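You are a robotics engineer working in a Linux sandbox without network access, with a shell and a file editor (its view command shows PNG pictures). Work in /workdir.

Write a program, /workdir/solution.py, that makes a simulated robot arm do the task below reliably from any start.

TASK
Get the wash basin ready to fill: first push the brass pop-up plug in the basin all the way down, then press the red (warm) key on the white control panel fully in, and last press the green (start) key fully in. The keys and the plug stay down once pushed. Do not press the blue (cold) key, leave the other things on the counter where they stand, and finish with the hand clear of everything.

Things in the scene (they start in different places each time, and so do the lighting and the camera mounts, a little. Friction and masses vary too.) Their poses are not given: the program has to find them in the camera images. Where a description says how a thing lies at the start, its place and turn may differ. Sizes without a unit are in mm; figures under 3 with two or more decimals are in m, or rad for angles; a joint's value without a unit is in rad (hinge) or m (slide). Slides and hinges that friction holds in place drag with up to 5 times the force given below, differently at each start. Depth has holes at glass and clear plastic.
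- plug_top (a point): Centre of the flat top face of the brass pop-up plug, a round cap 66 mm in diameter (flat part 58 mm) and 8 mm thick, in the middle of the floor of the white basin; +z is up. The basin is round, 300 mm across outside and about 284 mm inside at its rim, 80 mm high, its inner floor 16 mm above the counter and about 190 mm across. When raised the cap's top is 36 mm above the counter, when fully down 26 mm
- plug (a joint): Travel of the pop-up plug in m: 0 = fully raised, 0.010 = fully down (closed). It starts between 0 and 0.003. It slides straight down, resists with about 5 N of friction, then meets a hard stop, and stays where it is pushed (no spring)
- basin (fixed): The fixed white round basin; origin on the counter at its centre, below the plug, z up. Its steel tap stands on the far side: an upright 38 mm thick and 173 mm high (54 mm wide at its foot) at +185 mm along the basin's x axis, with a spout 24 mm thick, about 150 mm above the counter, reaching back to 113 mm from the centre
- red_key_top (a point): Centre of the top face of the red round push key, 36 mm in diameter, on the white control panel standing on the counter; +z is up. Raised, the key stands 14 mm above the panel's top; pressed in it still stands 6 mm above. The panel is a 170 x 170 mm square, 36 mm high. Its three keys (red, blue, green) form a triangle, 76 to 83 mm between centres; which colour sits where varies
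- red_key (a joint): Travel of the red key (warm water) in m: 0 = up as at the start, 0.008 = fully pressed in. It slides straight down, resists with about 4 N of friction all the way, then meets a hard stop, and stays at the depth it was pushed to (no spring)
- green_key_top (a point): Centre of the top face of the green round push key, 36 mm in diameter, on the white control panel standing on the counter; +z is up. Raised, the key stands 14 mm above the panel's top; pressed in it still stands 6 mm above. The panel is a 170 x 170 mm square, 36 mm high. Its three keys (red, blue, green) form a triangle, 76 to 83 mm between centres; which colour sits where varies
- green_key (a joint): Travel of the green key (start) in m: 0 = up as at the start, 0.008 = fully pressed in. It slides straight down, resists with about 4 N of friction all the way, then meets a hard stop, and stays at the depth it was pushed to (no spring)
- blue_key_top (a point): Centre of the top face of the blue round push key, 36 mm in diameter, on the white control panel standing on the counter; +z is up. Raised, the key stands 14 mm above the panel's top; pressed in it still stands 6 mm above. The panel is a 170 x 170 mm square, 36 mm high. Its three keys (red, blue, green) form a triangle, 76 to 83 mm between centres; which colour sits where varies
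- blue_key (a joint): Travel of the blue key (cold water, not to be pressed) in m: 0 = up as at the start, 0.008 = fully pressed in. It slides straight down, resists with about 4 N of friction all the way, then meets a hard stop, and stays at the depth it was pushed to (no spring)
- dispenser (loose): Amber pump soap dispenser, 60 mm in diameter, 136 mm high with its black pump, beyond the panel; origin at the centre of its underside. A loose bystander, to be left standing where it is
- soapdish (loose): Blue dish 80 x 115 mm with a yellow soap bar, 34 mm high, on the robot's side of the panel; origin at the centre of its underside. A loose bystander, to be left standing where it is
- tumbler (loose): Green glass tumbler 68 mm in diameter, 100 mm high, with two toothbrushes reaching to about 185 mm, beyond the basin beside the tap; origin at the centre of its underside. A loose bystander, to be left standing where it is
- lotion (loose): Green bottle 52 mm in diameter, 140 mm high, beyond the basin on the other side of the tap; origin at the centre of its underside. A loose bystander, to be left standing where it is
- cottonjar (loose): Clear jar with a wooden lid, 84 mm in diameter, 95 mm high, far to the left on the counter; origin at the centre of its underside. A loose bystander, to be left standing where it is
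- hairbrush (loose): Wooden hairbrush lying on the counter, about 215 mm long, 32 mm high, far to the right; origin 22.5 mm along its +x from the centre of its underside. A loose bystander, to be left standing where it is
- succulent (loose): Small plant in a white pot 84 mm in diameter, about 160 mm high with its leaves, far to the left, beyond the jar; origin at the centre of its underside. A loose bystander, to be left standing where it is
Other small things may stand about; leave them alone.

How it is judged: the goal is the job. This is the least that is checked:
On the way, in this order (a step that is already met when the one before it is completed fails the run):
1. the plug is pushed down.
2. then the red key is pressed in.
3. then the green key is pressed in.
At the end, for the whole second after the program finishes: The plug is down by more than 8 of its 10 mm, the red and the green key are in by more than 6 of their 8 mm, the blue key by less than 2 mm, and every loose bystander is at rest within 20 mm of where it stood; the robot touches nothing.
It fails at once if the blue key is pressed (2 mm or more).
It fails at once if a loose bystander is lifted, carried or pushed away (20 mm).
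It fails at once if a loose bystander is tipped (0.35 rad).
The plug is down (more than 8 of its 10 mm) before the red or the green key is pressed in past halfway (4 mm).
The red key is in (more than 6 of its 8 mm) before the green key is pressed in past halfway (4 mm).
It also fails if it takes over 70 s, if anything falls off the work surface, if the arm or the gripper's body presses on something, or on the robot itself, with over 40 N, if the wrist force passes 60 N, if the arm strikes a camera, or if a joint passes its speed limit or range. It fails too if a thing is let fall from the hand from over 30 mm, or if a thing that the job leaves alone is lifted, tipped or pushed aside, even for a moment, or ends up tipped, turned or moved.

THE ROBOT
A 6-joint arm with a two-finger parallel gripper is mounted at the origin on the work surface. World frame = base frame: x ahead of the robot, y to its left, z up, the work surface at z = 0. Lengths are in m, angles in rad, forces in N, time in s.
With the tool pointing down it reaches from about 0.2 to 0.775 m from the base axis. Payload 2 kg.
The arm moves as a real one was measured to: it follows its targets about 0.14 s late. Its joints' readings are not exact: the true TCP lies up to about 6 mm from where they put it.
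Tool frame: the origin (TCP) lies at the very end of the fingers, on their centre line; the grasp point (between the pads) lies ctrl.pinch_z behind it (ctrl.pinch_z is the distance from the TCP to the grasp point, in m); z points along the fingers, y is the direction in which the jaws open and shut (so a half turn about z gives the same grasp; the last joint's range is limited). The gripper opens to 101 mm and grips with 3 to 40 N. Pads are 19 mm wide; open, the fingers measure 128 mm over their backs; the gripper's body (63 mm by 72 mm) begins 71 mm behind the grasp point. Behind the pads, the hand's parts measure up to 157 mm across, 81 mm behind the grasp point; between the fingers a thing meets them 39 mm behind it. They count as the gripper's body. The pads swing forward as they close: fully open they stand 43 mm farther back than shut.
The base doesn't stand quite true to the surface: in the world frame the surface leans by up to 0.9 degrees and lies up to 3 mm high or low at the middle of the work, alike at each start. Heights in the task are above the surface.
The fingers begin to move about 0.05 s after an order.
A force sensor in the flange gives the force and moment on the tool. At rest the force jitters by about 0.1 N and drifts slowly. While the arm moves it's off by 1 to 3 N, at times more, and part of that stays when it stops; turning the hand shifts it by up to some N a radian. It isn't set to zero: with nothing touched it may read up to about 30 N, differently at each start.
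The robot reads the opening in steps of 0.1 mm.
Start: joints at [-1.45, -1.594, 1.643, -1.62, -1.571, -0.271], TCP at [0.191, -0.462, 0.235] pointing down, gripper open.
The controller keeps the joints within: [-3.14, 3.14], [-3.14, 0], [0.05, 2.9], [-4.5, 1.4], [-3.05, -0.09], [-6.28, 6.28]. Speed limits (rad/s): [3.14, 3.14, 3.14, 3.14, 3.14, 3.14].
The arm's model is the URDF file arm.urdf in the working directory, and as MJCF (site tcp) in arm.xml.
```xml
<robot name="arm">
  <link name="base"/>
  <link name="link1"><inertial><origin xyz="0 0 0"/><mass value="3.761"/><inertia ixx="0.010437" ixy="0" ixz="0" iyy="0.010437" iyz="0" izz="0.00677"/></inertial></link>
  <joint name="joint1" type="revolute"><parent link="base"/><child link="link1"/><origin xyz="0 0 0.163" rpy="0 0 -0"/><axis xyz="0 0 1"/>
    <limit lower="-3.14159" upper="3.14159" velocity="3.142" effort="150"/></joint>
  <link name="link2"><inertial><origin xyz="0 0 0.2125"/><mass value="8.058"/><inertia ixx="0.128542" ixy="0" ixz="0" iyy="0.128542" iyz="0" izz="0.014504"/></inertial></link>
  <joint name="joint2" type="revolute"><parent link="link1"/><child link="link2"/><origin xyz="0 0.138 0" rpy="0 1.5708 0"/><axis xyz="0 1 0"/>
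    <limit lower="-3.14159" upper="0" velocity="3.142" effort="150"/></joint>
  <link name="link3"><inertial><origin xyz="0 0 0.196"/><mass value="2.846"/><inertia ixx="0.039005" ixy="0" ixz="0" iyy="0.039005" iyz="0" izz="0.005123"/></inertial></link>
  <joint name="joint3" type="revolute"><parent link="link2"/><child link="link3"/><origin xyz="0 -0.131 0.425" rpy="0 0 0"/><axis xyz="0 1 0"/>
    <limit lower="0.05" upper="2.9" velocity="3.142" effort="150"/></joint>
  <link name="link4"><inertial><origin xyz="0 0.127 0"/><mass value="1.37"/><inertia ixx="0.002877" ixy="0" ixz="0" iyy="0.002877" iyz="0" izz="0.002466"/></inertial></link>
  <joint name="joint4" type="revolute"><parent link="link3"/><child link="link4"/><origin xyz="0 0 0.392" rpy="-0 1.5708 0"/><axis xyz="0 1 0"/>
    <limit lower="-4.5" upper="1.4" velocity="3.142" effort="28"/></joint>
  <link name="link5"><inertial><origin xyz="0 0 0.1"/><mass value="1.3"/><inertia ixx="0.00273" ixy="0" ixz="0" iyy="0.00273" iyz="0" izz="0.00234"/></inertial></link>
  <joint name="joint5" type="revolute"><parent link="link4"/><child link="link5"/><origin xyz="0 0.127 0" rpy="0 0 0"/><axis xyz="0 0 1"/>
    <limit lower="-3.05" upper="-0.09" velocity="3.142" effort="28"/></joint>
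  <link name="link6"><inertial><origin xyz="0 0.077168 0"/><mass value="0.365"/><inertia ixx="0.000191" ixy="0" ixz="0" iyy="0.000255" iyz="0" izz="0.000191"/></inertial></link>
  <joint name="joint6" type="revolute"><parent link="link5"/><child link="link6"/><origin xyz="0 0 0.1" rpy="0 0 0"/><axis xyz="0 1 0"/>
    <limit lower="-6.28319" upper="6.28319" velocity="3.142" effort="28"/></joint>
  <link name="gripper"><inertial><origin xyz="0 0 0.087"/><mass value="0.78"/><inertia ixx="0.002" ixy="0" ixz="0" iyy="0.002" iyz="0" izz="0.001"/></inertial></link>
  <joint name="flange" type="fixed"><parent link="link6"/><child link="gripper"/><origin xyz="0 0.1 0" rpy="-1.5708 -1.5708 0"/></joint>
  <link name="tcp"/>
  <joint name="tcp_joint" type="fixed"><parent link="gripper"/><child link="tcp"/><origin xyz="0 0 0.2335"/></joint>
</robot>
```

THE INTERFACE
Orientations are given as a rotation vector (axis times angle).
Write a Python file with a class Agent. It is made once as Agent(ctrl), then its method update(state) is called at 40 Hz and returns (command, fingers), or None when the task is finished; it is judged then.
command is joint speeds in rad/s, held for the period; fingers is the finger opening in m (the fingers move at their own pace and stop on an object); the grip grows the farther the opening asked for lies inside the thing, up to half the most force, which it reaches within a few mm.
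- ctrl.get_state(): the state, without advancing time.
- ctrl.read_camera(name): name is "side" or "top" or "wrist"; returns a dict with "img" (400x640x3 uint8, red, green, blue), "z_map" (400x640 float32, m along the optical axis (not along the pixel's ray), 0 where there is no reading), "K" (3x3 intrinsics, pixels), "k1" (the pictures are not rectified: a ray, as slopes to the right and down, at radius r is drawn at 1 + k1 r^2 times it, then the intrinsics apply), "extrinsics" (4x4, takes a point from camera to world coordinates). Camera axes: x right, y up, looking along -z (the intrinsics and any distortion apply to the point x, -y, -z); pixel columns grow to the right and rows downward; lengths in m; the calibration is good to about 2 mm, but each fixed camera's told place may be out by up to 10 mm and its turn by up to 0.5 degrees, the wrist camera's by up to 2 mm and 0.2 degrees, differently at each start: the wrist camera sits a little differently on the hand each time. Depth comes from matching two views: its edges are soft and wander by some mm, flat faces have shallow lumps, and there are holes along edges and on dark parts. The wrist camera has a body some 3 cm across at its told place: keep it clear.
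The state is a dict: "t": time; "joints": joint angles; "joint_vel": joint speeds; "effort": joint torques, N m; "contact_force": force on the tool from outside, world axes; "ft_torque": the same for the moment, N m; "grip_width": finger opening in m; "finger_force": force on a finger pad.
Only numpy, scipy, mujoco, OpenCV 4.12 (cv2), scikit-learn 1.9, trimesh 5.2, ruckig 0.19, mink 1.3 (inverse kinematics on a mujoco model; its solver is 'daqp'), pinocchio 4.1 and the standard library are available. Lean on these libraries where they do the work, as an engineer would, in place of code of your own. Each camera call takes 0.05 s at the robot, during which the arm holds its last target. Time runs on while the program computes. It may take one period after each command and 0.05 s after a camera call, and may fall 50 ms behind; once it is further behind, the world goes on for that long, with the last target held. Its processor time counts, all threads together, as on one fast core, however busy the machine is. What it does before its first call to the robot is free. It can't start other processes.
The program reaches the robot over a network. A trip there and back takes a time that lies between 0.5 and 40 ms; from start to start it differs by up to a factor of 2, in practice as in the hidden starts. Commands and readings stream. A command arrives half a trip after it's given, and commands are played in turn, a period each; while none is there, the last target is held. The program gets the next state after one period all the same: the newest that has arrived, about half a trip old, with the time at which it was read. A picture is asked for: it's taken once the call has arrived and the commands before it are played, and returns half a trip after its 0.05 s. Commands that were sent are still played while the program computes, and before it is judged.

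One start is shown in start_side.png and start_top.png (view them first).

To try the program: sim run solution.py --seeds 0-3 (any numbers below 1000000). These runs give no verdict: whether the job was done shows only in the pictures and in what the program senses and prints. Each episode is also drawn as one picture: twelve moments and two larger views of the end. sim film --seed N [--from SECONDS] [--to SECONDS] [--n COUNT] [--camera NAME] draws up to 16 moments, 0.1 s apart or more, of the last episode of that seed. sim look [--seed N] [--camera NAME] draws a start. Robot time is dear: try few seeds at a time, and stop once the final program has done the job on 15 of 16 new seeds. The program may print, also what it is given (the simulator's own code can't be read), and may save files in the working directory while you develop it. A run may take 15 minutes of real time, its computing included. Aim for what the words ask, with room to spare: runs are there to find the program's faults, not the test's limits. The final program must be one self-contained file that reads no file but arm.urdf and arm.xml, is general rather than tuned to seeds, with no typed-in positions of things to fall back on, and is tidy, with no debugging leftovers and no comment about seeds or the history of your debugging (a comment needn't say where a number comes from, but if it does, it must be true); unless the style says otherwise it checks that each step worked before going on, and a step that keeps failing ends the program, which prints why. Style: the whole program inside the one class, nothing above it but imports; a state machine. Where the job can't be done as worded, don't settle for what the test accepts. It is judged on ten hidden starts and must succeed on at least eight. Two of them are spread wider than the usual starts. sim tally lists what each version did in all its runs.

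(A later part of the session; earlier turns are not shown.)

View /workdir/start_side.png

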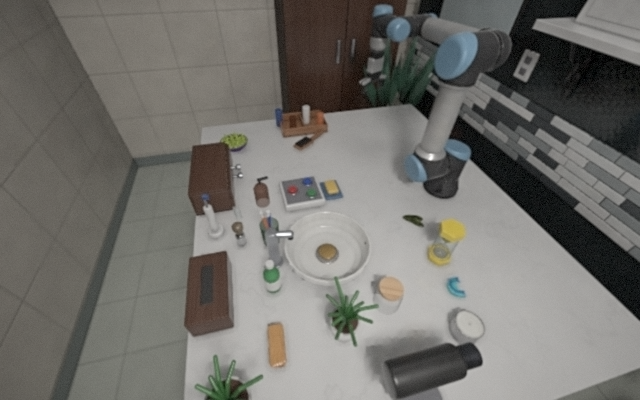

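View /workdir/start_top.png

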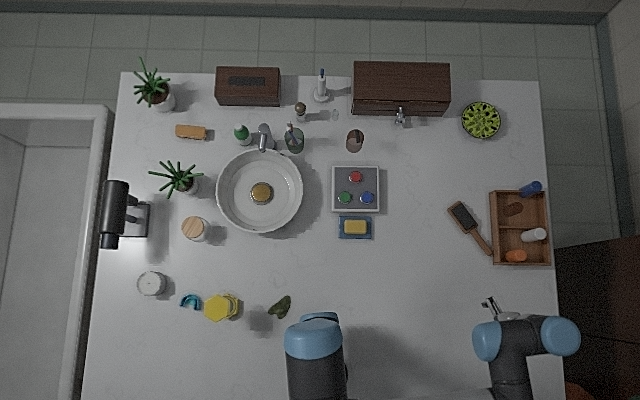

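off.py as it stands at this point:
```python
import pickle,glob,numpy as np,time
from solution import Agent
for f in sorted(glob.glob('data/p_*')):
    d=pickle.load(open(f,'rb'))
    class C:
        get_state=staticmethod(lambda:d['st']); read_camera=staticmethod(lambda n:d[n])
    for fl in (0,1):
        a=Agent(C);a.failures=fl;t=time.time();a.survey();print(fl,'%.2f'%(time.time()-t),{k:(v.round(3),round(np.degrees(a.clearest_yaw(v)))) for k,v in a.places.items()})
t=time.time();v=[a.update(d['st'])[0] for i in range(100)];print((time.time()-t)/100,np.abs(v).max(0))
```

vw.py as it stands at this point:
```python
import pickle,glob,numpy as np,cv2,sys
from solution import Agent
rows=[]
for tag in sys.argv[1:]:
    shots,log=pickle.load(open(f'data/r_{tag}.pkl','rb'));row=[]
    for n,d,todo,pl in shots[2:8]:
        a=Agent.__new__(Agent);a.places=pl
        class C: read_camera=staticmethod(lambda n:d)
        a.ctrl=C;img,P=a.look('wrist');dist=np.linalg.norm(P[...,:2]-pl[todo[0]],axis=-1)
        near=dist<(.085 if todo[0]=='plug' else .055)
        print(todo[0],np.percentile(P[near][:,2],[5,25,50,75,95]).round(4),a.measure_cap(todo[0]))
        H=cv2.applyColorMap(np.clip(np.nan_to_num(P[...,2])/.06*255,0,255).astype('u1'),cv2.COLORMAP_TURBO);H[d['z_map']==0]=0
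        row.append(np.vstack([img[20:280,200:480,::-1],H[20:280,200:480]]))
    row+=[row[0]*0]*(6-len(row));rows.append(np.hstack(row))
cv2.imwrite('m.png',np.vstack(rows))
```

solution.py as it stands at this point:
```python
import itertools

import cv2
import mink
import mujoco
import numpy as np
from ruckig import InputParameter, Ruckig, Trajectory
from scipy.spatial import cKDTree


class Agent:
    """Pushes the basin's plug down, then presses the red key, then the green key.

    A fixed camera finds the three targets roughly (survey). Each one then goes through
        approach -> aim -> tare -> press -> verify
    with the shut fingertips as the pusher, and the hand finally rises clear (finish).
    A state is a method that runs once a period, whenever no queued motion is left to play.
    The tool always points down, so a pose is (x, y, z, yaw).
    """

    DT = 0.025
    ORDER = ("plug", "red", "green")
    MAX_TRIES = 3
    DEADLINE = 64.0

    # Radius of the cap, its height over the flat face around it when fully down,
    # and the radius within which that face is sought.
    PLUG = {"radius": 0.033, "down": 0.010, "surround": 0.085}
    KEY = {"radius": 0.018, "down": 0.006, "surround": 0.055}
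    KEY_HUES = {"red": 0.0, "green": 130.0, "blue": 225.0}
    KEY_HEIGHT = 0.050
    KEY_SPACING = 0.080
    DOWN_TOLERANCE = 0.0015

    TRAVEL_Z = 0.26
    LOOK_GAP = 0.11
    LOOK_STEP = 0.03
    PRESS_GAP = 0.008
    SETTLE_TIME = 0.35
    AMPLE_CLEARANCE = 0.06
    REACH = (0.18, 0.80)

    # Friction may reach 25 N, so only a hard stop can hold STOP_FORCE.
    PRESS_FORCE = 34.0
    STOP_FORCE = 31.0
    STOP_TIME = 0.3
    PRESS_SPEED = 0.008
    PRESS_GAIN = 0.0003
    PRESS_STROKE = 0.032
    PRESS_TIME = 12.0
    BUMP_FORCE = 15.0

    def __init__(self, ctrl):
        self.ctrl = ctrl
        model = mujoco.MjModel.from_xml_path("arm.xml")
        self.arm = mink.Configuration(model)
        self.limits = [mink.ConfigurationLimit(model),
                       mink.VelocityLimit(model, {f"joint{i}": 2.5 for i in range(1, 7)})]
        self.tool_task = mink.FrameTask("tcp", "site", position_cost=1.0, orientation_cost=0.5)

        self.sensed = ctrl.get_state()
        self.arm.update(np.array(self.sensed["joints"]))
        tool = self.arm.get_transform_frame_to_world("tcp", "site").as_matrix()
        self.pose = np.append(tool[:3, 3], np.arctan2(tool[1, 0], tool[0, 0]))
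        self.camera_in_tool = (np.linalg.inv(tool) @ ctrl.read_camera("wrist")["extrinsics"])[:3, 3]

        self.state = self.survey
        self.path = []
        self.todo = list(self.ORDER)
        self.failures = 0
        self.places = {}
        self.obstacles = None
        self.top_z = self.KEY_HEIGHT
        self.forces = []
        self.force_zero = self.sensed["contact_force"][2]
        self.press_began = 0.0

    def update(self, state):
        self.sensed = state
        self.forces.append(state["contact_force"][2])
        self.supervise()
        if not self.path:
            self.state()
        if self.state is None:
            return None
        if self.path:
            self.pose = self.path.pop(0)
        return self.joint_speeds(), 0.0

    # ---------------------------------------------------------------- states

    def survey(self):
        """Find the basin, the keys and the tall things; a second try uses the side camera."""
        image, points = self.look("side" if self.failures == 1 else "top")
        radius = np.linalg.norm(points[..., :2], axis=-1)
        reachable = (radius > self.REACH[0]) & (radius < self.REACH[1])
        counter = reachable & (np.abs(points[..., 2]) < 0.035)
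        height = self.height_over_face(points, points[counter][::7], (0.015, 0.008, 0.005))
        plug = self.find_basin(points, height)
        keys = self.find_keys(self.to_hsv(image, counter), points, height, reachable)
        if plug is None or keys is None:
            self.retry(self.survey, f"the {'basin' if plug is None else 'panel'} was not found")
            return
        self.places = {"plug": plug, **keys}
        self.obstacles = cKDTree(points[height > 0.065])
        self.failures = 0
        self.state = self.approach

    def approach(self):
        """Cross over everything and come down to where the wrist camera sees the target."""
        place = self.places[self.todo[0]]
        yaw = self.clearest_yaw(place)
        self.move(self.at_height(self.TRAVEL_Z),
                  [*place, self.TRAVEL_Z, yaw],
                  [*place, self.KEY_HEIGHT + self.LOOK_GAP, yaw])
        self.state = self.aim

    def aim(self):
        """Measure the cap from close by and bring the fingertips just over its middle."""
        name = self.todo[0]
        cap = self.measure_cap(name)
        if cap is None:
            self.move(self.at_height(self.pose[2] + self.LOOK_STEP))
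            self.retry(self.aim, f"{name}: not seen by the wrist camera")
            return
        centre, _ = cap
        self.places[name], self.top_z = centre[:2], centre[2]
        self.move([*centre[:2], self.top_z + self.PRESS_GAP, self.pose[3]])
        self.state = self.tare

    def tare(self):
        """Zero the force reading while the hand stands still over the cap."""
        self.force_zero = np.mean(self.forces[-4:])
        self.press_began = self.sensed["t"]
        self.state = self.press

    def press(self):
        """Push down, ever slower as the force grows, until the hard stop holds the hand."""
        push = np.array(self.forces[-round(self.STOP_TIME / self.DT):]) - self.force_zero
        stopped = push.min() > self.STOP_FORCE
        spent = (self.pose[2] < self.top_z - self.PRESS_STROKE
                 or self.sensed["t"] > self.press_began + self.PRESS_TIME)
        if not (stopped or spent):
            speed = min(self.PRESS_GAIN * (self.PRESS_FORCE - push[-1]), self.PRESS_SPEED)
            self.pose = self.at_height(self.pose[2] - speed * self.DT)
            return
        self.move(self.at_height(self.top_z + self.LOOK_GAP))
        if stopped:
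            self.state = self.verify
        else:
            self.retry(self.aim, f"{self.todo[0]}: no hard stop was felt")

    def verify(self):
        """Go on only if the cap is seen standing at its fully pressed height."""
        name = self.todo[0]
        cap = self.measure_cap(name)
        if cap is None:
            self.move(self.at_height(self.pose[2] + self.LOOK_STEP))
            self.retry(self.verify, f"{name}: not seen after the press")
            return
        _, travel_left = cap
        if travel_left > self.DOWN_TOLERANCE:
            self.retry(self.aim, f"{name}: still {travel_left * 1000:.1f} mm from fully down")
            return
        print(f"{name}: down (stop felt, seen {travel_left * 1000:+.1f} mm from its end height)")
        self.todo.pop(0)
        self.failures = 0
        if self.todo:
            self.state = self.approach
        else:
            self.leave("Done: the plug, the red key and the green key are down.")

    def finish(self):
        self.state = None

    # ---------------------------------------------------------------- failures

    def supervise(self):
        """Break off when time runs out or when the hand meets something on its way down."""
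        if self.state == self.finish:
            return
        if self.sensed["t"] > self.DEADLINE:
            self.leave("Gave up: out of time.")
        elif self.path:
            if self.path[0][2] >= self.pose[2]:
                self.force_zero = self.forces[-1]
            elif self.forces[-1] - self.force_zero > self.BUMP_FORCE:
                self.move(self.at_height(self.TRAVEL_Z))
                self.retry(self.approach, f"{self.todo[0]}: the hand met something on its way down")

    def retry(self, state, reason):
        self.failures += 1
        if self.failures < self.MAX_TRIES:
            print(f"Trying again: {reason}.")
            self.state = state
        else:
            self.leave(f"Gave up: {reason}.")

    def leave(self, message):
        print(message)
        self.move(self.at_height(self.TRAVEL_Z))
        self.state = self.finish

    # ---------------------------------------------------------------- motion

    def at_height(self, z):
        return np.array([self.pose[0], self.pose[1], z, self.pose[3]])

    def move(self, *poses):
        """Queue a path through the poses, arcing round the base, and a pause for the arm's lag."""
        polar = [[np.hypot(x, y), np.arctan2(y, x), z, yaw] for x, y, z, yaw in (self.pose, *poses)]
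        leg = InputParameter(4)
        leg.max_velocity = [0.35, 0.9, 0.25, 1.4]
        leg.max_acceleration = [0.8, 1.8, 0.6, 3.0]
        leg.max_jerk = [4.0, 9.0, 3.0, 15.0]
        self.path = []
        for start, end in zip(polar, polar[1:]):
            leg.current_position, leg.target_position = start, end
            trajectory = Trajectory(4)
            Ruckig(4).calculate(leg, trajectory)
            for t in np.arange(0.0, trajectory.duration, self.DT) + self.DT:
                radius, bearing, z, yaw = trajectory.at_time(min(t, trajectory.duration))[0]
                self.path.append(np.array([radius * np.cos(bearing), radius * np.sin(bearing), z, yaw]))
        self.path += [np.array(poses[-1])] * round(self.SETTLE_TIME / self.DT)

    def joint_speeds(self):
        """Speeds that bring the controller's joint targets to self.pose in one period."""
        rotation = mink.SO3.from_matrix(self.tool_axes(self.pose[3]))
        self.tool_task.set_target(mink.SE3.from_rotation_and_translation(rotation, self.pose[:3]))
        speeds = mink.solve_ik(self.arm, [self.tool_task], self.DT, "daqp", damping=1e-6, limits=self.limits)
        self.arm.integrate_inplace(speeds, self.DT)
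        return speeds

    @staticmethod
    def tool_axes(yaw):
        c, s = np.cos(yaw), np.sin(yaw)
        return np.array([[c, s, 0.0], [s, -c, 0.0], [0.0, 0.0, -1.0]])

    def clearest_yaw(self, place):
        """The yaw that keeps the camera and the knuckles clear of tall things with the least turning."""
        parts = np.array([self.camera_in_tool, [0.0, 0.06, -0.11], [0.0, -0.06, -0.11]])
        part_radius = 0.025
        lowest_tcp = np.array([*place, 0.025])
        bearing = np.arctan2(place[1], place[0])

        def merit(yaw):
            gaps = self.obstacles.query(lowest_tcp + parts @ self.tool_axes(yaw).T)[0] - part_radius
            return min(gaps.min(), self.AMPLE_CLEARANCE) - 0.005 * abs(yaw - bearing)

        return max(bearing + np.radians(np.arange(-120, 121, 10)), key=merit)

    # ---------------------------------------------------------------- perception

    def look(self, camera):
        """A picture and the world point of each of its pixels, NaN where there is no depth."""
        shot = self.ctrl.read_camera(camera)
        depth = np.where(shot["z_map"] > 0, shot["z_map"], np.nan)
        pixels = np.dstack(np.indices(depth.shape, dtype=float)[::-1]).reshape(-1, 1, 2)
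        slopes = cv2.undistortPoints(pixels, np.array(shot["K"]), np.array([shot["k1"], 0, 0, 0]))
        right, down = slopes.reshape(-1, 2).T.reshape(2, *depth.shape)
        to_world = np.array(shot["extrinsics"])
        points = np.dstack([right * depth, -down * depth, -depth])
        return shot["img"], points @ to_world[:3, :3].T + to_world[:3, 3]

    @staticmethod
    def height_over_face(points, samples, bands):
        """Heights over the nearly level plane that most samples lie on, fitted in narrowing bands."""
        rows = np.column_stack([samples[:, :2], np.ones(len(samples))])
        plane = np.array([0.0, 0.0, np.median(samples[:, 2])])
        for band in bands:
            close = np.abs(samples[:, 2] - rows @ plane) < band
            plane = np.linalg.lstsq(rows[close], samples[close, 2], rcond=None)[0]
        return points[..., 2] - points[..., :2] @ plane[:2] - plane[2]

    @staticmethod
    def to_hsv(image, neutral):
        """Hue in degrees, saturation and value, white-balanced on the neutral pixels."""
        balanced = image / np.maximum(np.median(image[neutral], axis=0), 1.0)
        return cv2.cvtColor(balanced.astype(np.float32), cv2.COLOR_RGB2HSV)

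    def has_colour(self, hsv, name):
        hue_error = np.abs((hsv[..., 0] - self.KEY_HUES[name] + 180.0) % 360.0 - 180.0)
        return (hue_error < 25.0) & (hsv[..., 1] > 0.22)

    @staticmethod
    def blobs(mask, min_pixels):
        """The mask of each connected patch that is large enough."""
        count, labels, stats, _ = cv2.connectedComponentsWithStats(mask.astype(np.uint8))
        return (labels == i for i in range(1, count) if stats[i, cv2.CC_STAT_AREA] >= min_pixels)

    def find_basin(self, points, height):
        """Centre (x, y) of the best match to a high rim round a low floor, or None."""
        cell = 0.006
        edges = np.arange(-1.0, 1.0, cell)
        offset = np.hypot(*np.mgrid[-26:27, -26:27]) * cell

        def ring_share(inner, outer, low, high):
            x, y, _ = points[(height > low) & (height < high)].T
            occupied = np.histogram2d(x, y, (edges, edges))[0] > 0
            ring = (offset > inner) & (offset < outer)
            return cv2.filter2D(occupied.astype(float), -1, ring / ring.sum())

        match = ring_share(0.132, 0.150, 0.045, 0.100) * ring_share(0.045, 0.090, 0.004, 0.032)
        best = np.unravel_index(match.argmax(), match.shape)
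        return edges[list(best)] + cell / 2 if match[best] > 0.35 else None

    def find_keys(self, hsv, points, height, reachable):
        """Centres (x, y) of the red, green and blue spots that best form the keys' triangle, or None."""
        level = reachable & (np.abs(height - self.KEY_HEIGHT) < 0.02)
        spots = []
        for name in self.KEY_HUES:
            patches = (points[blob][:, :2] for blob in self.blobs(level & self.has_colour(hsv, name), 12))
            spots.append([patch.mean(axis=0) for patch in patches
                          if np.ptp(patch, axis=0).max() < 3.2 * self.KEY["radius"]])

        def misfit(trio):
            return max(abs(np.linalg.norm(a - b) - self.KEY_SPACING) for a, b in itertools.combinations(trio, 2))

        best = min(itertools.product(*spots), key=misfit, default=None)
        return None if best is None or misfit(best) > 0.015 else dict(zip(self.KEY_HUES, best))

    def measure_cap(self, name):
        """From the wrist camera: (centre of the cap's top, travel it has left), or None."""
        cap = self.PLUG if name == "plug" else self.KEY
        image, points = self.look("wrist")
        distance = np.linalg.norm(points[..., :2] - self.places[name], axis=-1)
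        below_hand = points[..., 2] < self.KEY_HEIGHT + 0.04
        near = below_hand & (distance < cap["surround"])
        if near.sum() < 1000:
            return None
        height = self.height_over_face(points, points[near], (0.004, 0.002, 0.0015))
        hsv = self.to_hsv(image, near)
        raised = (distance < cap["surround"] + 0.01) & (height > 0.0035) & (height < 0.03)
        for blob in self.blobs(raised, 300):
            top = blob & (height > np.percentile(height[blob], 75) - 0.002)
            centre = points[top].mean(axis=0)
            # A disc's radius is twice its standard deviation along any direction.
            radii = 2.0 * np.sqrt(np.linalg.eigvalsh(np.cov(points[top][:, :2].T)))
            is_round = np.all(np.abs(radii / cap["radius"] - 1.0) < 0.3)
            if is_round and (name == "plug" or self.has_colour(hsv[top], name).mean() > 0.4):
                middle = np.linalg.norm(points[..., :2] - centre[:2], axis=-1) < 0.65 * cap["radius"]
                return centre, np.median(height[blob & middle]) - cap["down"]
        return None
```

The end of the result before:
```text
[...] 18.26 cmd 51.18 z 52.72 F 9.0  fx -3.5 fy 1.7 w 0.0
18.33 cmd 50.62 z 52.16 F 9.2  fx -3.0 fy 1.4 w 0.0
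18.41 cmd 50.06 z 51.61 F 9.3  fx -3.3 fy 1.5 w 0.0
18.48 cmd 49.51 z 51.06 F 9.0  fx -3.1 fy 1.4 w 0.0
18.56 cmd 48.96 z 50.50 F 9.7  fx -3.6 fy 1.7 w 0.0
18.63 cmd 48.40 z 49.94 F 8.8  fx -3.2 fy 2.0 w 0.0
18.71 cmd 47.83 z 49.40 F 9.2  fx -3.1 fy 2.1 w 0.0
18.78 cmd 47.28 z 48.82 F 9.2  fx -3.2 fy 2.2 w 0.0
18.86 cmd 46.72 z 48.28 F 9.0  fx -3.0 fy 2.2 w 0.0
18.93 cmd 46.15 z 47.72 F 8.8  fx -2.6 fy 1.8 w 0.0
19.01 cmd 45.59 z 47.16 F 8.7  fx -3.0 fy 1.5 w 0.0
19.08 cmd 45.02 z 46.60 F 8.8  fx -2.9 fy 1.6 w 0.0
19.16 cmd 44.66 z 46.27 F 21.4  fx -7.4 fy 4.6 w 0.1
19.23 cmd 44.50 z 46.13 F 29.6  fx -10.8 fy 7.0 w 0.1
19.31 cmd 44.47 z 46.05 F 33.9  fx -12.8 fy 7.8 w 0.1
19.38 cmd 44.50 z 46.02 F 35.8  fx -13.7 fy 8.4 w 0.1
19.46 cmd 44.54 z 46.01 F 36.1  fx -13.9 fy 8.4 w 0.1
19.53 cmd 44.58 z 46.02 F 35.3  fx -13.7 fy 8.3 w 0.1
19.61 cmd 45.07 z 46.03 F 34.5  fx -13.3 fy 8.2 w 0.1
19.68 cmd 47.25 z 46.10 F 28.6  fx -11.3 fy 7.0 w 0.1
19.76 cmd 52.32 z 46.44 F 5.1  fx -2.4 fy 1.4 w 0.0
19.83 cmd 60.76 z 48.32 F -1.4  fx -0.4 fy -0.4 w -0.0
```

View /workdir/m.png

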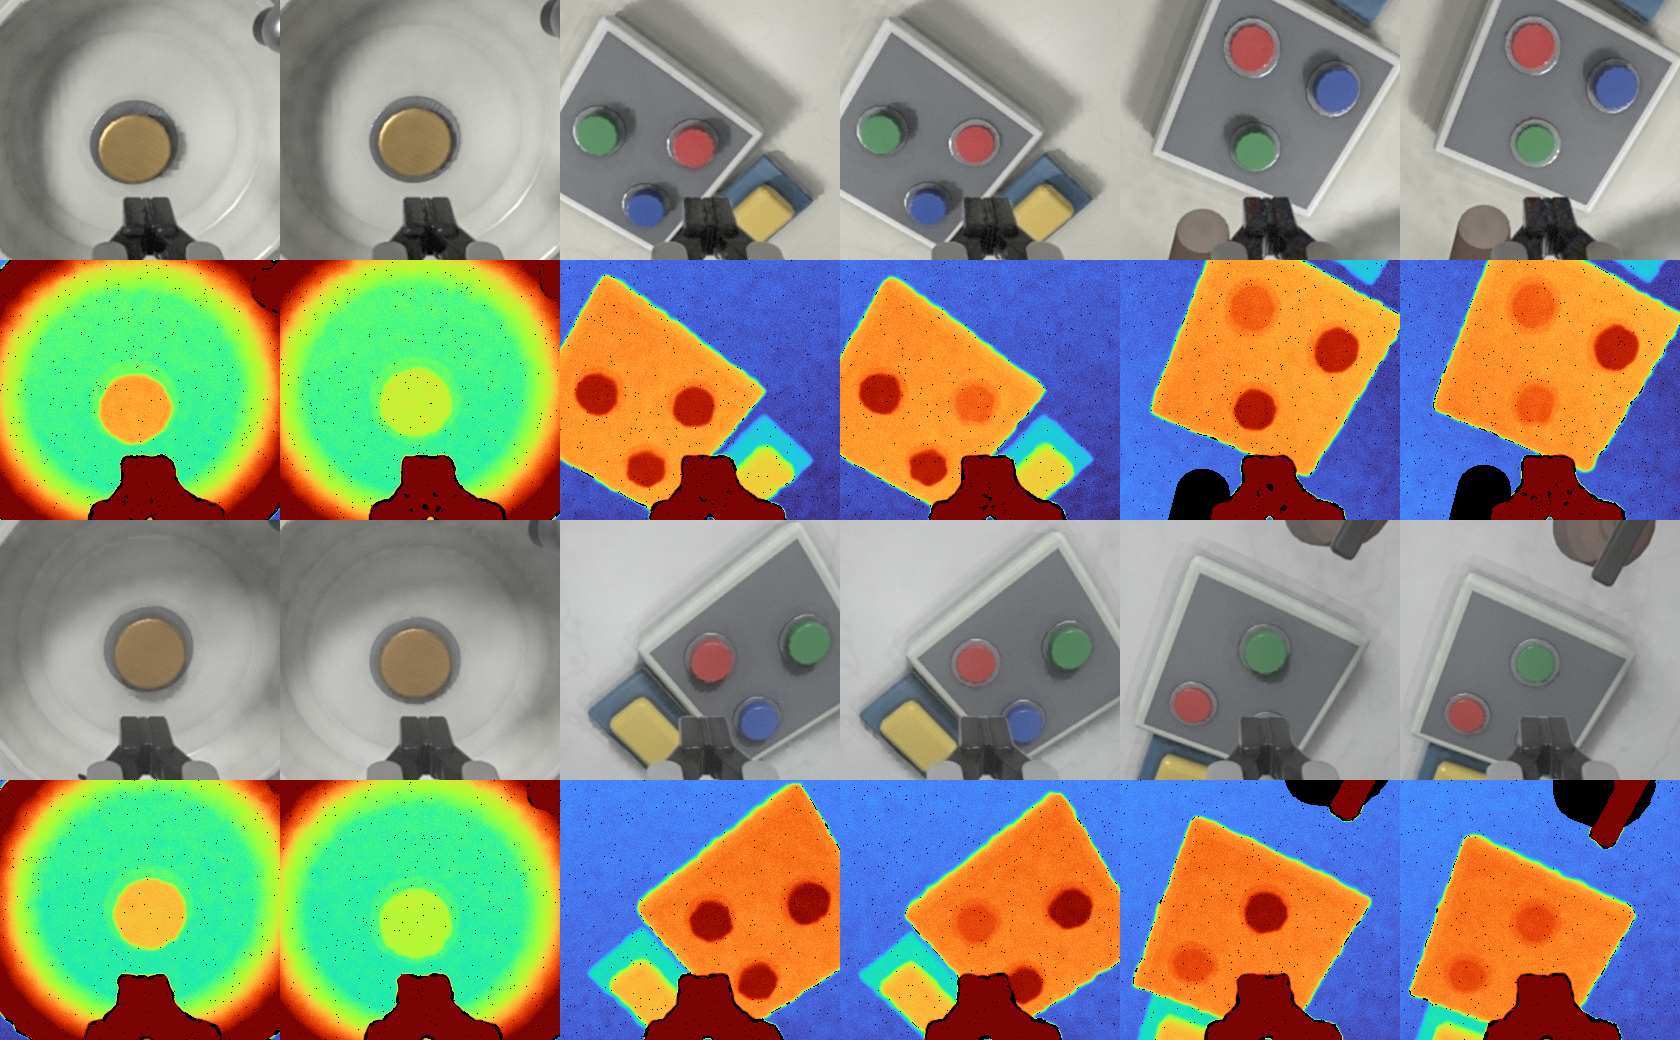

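```bash
cd /workdir; python - <<'E'
s=open('solution.py').read()
def rep(a,b):
    global s
    assert s.count(a)==1,a
    s=s.replace(a,b)
rep('''    # and the radius within which that face is sought.
''','''    # and the radius within which that face is sought. Round the keys that face is a
    # grey plate, over which they stand about 1 mm less than over the panel's top.
''')
rep('"down": 0.006','"down": 0.005')
rep('DOWN_TOLERANCE = 0.0015','DOWN_TOLERANCE = 0.001')
rep('''    # Friction may reach 25 N, so only a hard stop can hold STOP_FORCE.
    PRESS_FORCE = 34.0
    STOP_FORCE = 31.0
''','''    # Friction may reach 25 N; what holds nearly all of PRESS_FORCE is taken for the hard stop.
    PRESS_FORCE = 30.0
    RETRY_FORCE_STEP = 2.0
    STOP_MARGIN = 2.0
''')
rep('''        stopped = push.min() > self.STOP_FORCE
''','''        wanted = self.PRESS_FORCE + self.failures * self.RETRY_FORCE_STEP
        stopped = push.min() > wanted - self.STOP_MARGIN
''')
rep('(self.PRESS_FORCE - push[-1])','(wanted - push[-1])')
rep('''        cap = self.measure_cap(name)
        if cap is None:
            self.move(self.at_height(self.pose[2] + self.LOOK_STEP))
            self.retry(self.aim,''','''        centre = self.find_cap(name)
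        if centre is None:
            self.move(self.at_height(self.pose[2] + self.LOOK_STEP))
            self.retry(self.aim,''')
rep("        centre, _ = cap\n","")
rep('''        cap = self.measure_cap(name)
        if cap is None:''','''        travel_left = self.measure_travel_left(name)
        if travel_left is None:''')
rep("        _, travel_left = cap\n","")
rep('self.has_colour(hsv, name), 12))','self.has_colour(hsv, name), 8))')
s=s[:s.index('    def measure_cap')]+'''    def cap_of(self, name):
        return self.PLUG if name == "plug" else self.KEY

    def close_up(self, name):
        """Per wrist pixel: colour, point, distance from the target and height over its surround; or None."""
        image, points = self.look("wrist")
        distance = np.linalg.norm(points[..., :2] - self.places[name], axis=-1)
        below_hand = points[..., 2] < self.KEY_HEIGHT + 0.04
        distance[~below_hand] = np.inf
        surround = distance < self.cap_of(name)["surround"]
        if surround.sum() < 1000:
            return None
        height = self.height_over_face(points, points[surround], (0.004, 0.002, 0.0015))
        return self.to_hsv(image, surround), points, distance, height

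    def find_cap(self, name):
        """Centre (x, y, z) of the top of the raised disc at the target's place, or None."""
        view = self.close_up(name)
        if view is None:
            return None
        hsv, points, distance, height = view
        cap = self.cap_of(name)
        raised = (distance < cap["surround"] + 0.01) & (height > 0.0035) & (height < 0.03)
        # Glare can bleach a key, so only the colour of another key rules a disc out.
        wrong_colours = self.KEY_HUES.keys() - {name} if name in self.KEY_HUES else ()
        for blob in self.blobs(raised, 300):
            top = blob & (height > np.percentile(height[blob], 75) - 0.002)
            # A disc's radius is twice its standard deviation along any direction.
            radii = 2.0 * np.sqrt(np.linalg.eigvalsh(np.cov(points[top][:, :2].T)))
            fits = np.all(np.abs(radii / cap["radius"] - 1.0) < 0.3)
            if fits and all(self.has_colour(hsv[top], other).mean() < 0.3 for other in wrong_colours):
                return points[top].mean(axis=0)
        return None

    def measure_travel_left(self, name):
        """How far the cap stands above its fully pressed height, or None if it is not seen."""
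        view = self.close_up(name)
        if view is None:
            return None
        _, _, distance, height = view
        cap = self.cap_of(name)
        middle = distance < 0.65 * cap["radius"]
        return np.median(height[middle]) - cap["down"] if middle.sum() > 50 else None
'''
open('solution.py','w').write(s)
h=open('hook.py').read()
a=h.index('    def measure_cap');b=h.index('    def update')
h=h[:a]+'''    def find_cap(s,n):
        r=Base.find_cap(s,n)
        print('  t=%.1f'%s.sensed['t'],n,None if r is None else (np.round(r*1e3),'shift',np.round((r[:2]-s.places[n])*1e3),'turn %.0f'%np.degrees(s.pose[3]-np.arctan2(s.pose[1],s.pose[0]))))
        return r
'''+h[b:]
open('hook.py','w').write(h)
E
sed -i 's/a.measure_cap/a.find_cap/' vw.py; python off.py; cat solution.py hook.py > dbg.py; sim run dbg.py --seeds 2-5
```

```text
0 0.07 {'plug': (array([ 0.503, -0.205]), 8), 'red': (array([0.562, 0.196]), 19), 'green': (array([0.605, 0.124]), 2), 'blue': (array([0.523, 0.132]), 14)}
1 0.07 {'plug': (array([ 0.503, -0.223]), 6), 'red': (array([0.569, 0.18 ]), 18), 'green': (array([0.612, 0.111]), -10), 'blue': (array([0.529, 0.117]), 12)}
0 0.06 {'plug': (array([ 0.503, -0.217]), -43), 'red': (array([0.391, 0.293]), 37), 'green': (array([0.372, 0.219]), 30), 'blue': (array([0.455, 0.238]), 8)}
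1 0.07 {'plug': (array([ 0.503, -0.211]), -43), 'red': (array([0.395, 0.304]), 38), 'green': (array([0.377, 0.23 ]), 31), 'blue': (array([0.458, 0.249]), 138)}
0 0.06 {'plug': (array([ 0.509, -0.193]), 49), 'red': (array([0.654, 0.078]), -3), 'green': (array([0.571, 0.082]), 8), 'blue': (array([0.61 , 0.148]), 14)}
1 0.07 {'plug': (array([ 0.509, -0.181]), -50), 'red': (array([0.658, 0.085]), -3), 'green': (array([0.575, 0.093]), 9), 'blue': (array([0.613, 0.157]), 14)}
0 0.06 {'plug': (array([0.455, 0.299]), 23), 'red': (array([ 0.464, -0.167]), -20), 'green': (array([ 0.503, -0.094]), -131), 'blue': (array([ 0.42 , -0.104]), -14)}
Trying again: the panel was not found.
1 0.05 {}
0.0006709694862365723 [9.09354121e-01 4.32343478e-02 1.94549040e-01 1.97817536e-01
 7.68474798e-04 2.03717458e-01]
seed 2: ran (33.11 s, 0.05 s of it while the program computed)
  peaks (forces smoothed over 0.04 s; joint_speed as a share of its limit): {'wrist_N': 34.05, 'joint_speed': 0.58}
  printed:
      t=4.2 plug (array([ 504., -190.,   41.]), 'shift', array([-5.,  3.]), 'turn 60')
    plug: down (stop felt, seen -0.3 mm from its end height)
      t=14.5 red (array([650.,  77.,  58.]), 'shift', array([-4., -0.]), 'turn -10')
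    red: down (stop felt, seen -0.4 mm from its end height)
      t=24.2 green (array([567.,  82.,  57.]), 'shift', array([-3., -0.]), 'turn 0')
    green: down (stop felt, seen -0.4 mm from its end height)
    Done: the plug, the red key and the green key are down.
    tag 80315273
seed 3: ran (33.01 s, 0.05 s of it while the program computed)
  peaks (forces smoothed over 0.04 s; joint_speed as a share of its limit): {'wrist_N': 35.92, 'joint_speed': 0.29}
  printed:
      t=3.8 plug (array([ 509., -213.,   43.]), 'shift', array([6., 4.]), 'turn -20')
    plug: down (stop felt, seen -0.1 mm from its end height)
      t=14.9 red (array([396., 305.,  58.]), 'shift', array([ 5., 12.]), 'turn 0')
    red: down (stop felt, seen -0.4 mm from its end height)
      t=24.3 green (array([377., 230.,  57.]), 'shift', array([ 5., 11.]), 'turn 0')
    green: down (stop felt, seen -0.5 mm from its end height)
    Done: the plug, the red key and the green key are down.
    tag 70502277
seed 4: ran (32.13 s)
  peaks (forces smoothed over 0.04 s; joint_speed as a share of its limit): {'wrist_N': 34.28, 'joint_speed': 0.36}
  printed:
      t=4.5 plug (array([539., 167.,  39.]), 'shift', array([12., -0.]), 'turn 20')
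    plug: down (stop felt, seen -0.1 mm from its end height)
      t=14.3 red (array([ 508., -135.,   54.]), 'shift', array([12., -1.]), 'turn 0')
    red: down (stop felt, seen -0.2 mm from its end height)
      t=23.8 green (array([531., -63.,  55.]), 'shift', array([12., -2.]), 'turn -40')
    green: down (stop felt, seen -0.2 mm from its end height)
    Done: the plug, the red key and the green key are down.
    tag 76775649
seed 5: ran (32.91 s, 0.05 s of it while the program computed)
  peaks (forces smoothed over 0.04 s; joint_speed as a share of its limit): {'wrist_N': 33.11, 'joint_speed': 0.38}
  printed:
      t=4.2 plug (array([ 504., -252.,   40.]), 'shift', array([7., 1.]), 'turn 60')
    plug: down (stop felt, seen -0.3 mm from its end height)
      t=14.6 red (array([689., 171.,  58.]), 'shift', array([4., 5.]), 'turn 0')
    red: down (stop felt, seen -0.2 mm from its end height)
      t=24.0 green (array([612., 141.,  57.]), 'shift', array([5., 5.]), 'turn 0')
    green: down (stop felt, seen -0.2 mm from its end height)
    Done: the plug, the red key and the green key are down.
    tag 76795694
seed 2 drawn, picture: /workdir/pics/film_12_2.png
seed 3 drawn, picture: /workdir/pics/film_12_3.png
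seed 4 drawn, picture: /workdir/pics/film_12_4.png
seed 5 drawn, picture: /workdir/pics/film_12_5.png
4 run
```

```bash
cd /workdir; cat > stress.py <<'E'
import pickle,glob,numpy as np,io,contextlib
from solution import Agent
rng=np.random.default_rng(0);np.set_printoptions(precision=2,suppress=True)
p0=pickle.load(open(glob.glob('data/p_*')[0],'rb'))
def mk(d):
    class C:
        get_state=staticmethod(lambda:p0['st']); read_camera=staticmethod(lambda n:p0['wrist'])
    a=Agent(C);C.read_camera=staticmethod(lambda n:d);return a
def info(d,ref):
    a=mk(d);img,P=a.look('');r=np.linalg.norm(P[...,:2],axis=-1);cn=(r<.8)&(abs(P[...,2])<.035);hsv=a.to_hsv(img,cn);o=''
    h=a.height_over_face(P,P[cn][::7],(.015,.008,.005))
    for k in a.KEY_HUES:
        m=(np.linalg.norm(P[...,:2]-ref[k],axis=-1)<.04)&a.has_colour(hsv,k)&(abs(h-.05)<.02)
        o+=' %s n%d h%.0f s%.2f z%.0f ptp%.0f'%(k,m.sum(),np.median((hsv[m][:,0]+60)%360-60),np.median(hsv[m][:,1]),1e3*np.median(h[m]),1e3*np.ptp(P[m][:,:2],axis=0).max()) if m.any() else ' %s none'%k
    return o
for f in sorted(glob.glob('data/p_*')):
    d=pickle.load(open(f,'rb'));a=mk(d['top']);a.survey();print('side',info(d['side'],a.places))
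for f in sorted(glob.glob('data/r_*')):
    shots,_=pickle.load(open(f,'rb'));d=shots[1][1];a=mk(d);a.survey();ref=a.places;ok=0
    for i in range(12):
        e=dict(d);e['img']=np.clip(d['img']*rng.uniform(.45,1.7)*rng.uniform(.85,1.15,3)+rng.uniform(0,30)+rng.normal(0,3,d['img'].shape),0,255).astype('u1')
        b=mk(e)
        with contextlib.redirect_stdout(io.StringIO()): b.survey()
        ok+=bool(b.places) and max(np.linalg.norm(b.places[k]-ref[k]) for k in ref)<.006
    w=[]
    for n,e,todo,pl in shots[2:]:
        b=mk(e);b.places=dict(pl);c=b.find_cap(todo[0]);g=0
        if c is None: w.append(None);continue
        for t in np.arange(8)*np.pi/4:
            b.places[todo[0]]=c[:2]+.03*np.array([np.cos(t),np.sin(t)]);r=b.find_cap(todo[0]);g+=r is not None and np.linalg.norm(r-c)<.002
        w.append(int(g))
    print(f[7:15],info(d,ref),'light ok',ok,'/12; 30mm off ok',w)
E
python stress.py
```

```text
side  red n83 h-1 s0.39 z47 ptp43 green n57 h135 s0.28 z46 ptp40 blue n80 h224 s0.38 z47 ptp42
side  red n103 h-2 s0.39 z48 ptp43 green n58 h132 s0.27 z48 ptp37 blue n89 h226 s0.38 z48 ptp41
side  red n67 h-2 s0.38 z45 ptp43 green n56 h139 s0.28 z48 ptp40 blue n91 h224 s0.39 z47 ptp47
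side  red n53 h-5 s0.37 z42 ptp59 green n34 h142 s0.26 z47 ptp33 blue n72 h226 s0.37 z43 ptp63
69841071  red n100 h-1 s0.46 z43 ptp40 green n80 h133 s0.31 z48 ptp37 blue n109 h224 s0.46 z45 ptp48 light ok 12 /12; 30mm off ok [8, 8, 8, 8, 8, 8]
70502277  red n100 h-2 s0.49 z46 ptp38 green n91 h133 s0.35 z47 ptp34 blue n99 h226 s0.45 z45 ptp40 light ok 12 /12; 30mm off ok [8, 8, 8, 8, 8, 8]
76775649  red n118 h-6 s0.44 z47 ptp43 green n83 h141 s0.32 z45 ptp37 blue n127 h226 s0.44 z45 ptp46 light ok 12 /12; 30mm off ok [8, 8, 8, 8, 8, 8]
76795694  red n102 h-3 s0.44 z45 ptp41 green n86 h137 s0.32 z45 ptp39 blue n109 h226 s0.43 z45 ptp46 light ok 12 /12; 30mm off ok [8, 8, 8, 8, 8, 8]
80315273  red n106 h-1 s0.43 z45 ptp39 green n104 h138 s0.33 z48 ptp41 blue n120 h224 s0.48 z46 ptp43 light ok 12 /12; 30mm off ok [8, 8, 8, 8, 8, 8]
80391462  red n111 h-5 s0.44 z43 ptp43 green n93 h141 s0.33 z43 ptp39 blue n151 h226 s0.44 z42 ptp47 light ok 12 /12; 30mm off ok [8, 8, 8, 8, 8, 8]
```

```bash
cd /workdir; python - <<'E'
s=open('solution.py').read()
s=s.replace('''"blue": 225.0}
''','''"blue": 225.0}
    KEY_MIN_SATURATION = {"red": 0.23, "green": 0.17, "blue": 0.25}
''').replace("(hsv[..., 1] > 0.22)","(hsv[..., 1] > self.KEY_MIN_SATURATION[name])").replace("< 3.2 * self","< 4.0 * self")
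open('solution.py','w').write(s)
E
python off.py | cut -c1-150; python stress.py | cut -c1-9,100-; sim run solution.py --seeds 1000-1007
```

```text
0 0.06 {'plug': (array([ 0.503, -0.205]), 8), 'red': (array([0.562, 0.195]), 19), 'green': (array([0.605, 0.124]), 2), 'blue': (array([0.523, 0.131]),
1 0.07 {'plug': (array([ 0.503, -0.223]), 6), 'red': (array([0.569, 0.18 ]), 18), 'green': (array([0.611, 0.108]), -10), 'blue': (array([0.529, 0.117]
0 0.06 {'plug': (array([ 0.503, -0.217]), -43), 'red': (array([0.391, 0.293]), 37), 'green': (array([0.373, 0.219]), 30), 'blue': (array([0.454, 0.238
1 0.07 {'plug': (array([ 0.503, -0.211]), -43), 'red': (array([0.396, 0.304]), 38), 'green': (array([0.375, 0.229]), 31), 'blue': (array([0.458, 0.25 
0 0.06 {'plug': (array([ 0.509, -0.193]), 49), 'red': (array([0.654, 0.078]), -3), 'green': (array([0.571, 0.083]), 8), 'blue': (array([0.61 , 0.147])
1 0.07 {'plug': (array([ 0.509, -0.181]), -50), 'red': (array([0.658, 0.086]), -3), 'green': (array([0.575, 0.092]), 9), 'blue': (array([0.613, 0.157]
0 0.06 {'plug': (array([0.455, 0.299]), 23), 'red': (array([ 0.464, -0.167]), -20), 'green': (array([ 0.503, -0.093]), -130), 'blue': (array([ 0.42 , 
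1 0.07 {'plug': (array([0.443, 0.299]), 24), 'red': (array([ 0.46 , -0.164]), -20), 'green': (array([ 0.501, -0.087]), 0), 'blue': (array([ 0.417, -0.
8.25190544128418e-05 [9.07240961e-01 3.31817447e-02 1.94549040e-01 1.97817536e-01
 7.68475398e-04 2.06414872e-01]
side  red
side  red
side  red
side  red
69841071  light ok 12 /12; 30mm off ok [8, 8, 8, 8, 8, 8]
70502277  light ok 12 /12; 30mm off ok [8, 8, 8, 8, 8, 8]
76775649 4 light ok 12 /12; 30mm off ok [8, 8, 8, 8, 8, 8]
76795694  light ok 12 /12; 30mm off ok [8, 8, 8, 8, 8, 8]
80315273 41 light ok 12 /12; 30mm off ok [8, 8, 8, 8, 8, 8]
80391462 7 light ok 12 /12; 30mm off ok [8, 8, 8, 8, 8, 8]
seed 1000: ran (32.73 s, 0.05 s of it while the program computed)
  peaks (forces smoothed over 0.04 s; joint_speed as a share of its limit): {'wrist_N': 34.0, 'joint_speed': 0.28}
  printed:
    plug: down (stop felt, seen -0.1 mm from its end height)
    red: down (stop felt, seen -0.2 mm from its end height)
    green: down (stop felt, seen -0.2 mm from its end height)
    Done: the plug, the red key and the green key are down.
seed 1001: ran (33.32 s, 0.06 s of it while the program computed)
  peaks (forces smoothed over 0.04 s; joint_speed as a share of its limit): {'wrist_N': 35.9, 'joint_speed': 0.29}
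  printed:
    plug: down (stop felt, seen -0.2 mm from its end height)
    red: down (stop felt, seen -0.1 mm from its end height)
    green: down (stop felt, seen -0.2 mm from its end height)
    Done: the plug, the red key and the green key are down.
seed 1002: ran (32.51 s, 0.05 s of it while the program computed)
  peaks (forces smoothed over 0.04 s; joint_speed as a share of its limit): {'wrist_N': 36.15, 'joint_speed': 0.33}
  printed:
    plug: down (stop felt, seen -0.2 mm from its end height)
    red: down (stop felt, seen -0.3 mm from its end height)
    green: down (stop felt, seen -0.4 mm from its end height)
    Done: the plug, the red key and the green key are down.
seed 1003: ran (33.79 s, 0.06 s of it while the program computed)
  peaks (forces smoothed over 0.04 s; joint_speed as a share of its limit): {'wrist_N': 35.7, 'joint_speed': 0.28}
  printed:
    plug: down (stop felt, seen -0.1 mm from its end height)
    red: down (stop felt, seen -0.0 mm from its end height)
    green: down (stop felt, seen -0.2 mm from its end height)
    Done: the plug, the red key and the green key are down.
seed 1004: ran (35.31 s)
  peaks (forces smoothed over 0.04 s; joint_speed as a share of its limit): {'wrist_N': 35.21, 'joint_speed': 0.41}
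  printed:
    plug: down (stop felt, seen -0.1 mm from its end height)
    red: down (stop felt, seen -0.3 mm from its end height)
    green: down (stop felt, seen -0.1 mm from its end height)
    Done: the plug, the red key and the green key are down.
seed 1005: ran (34.61 s)
  peaks (forces smoothed over 0.04 s; joint_speed as a share of its limit): {'wrist_N': 34.0, 'joint_speed': 0.3}
  printed:
    plug: down (stop felt, seen -0.3 mm from its end height)
    red: down (stop felt, seen -0.3 mm from its end height)
    green: down (stop felt, seen -0.4 mm from its end height)
    Done: the plug, the red key and the green key are down.
seed 1006: ran (31.73 s)
  peaks (forces smoothed over 0.04 s; joint_speed as a share of its limit): {'wrist_N': 36.01, 'joint_speed': 0.34}
  printed:
    plug: down (stop felt, seen -0.3 mm from its end height)
    red: down (stop felt, seen -0.5 mm from its end height)
    green: down (stop felt, seen -0.2 mm from its end height)
    Done: the plug, the red key and the green key are down.
seed 1007: ran (32.36 s, 0.05 s of it while the program computed)
  peaks (forces smoothed over 0.04 s; joint_speed as a share of its limit): {'wrist_N': 35.4, 'joint_speed': 0.36}
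  printed:
    plug: down (stop felt, seen -0.2 mm from its end height)
    red: down (stop felt, seen -0.3 mm from its end height)
    green: down (stop felt, seen -0.2 mm from its end height)
    Done: the plug, the red key and the green key are down.
seed 1000 drawn, picture: /workdir/pics/film_20_1000.png
seed 1001 drawn, picture: /workdir/pics/film_20_1001.png
seed 1002 drawn, picture: /workdir/pics/film_20_1002.png
seed 1003 drawn, picture: /workdir/pics/film_20_1003.png
seed 1004 drawn, picture: /workdir/pics/film_20_1004.png
seed 1005 drawn, picture: /workdir/pics/film_20_1005.png
seed 1006 drawn, picture: /workdir/pics/film_20_1006.png
seed 1007 drawn, picture: /workdir/pics/film_20_1007.png
8 run
```

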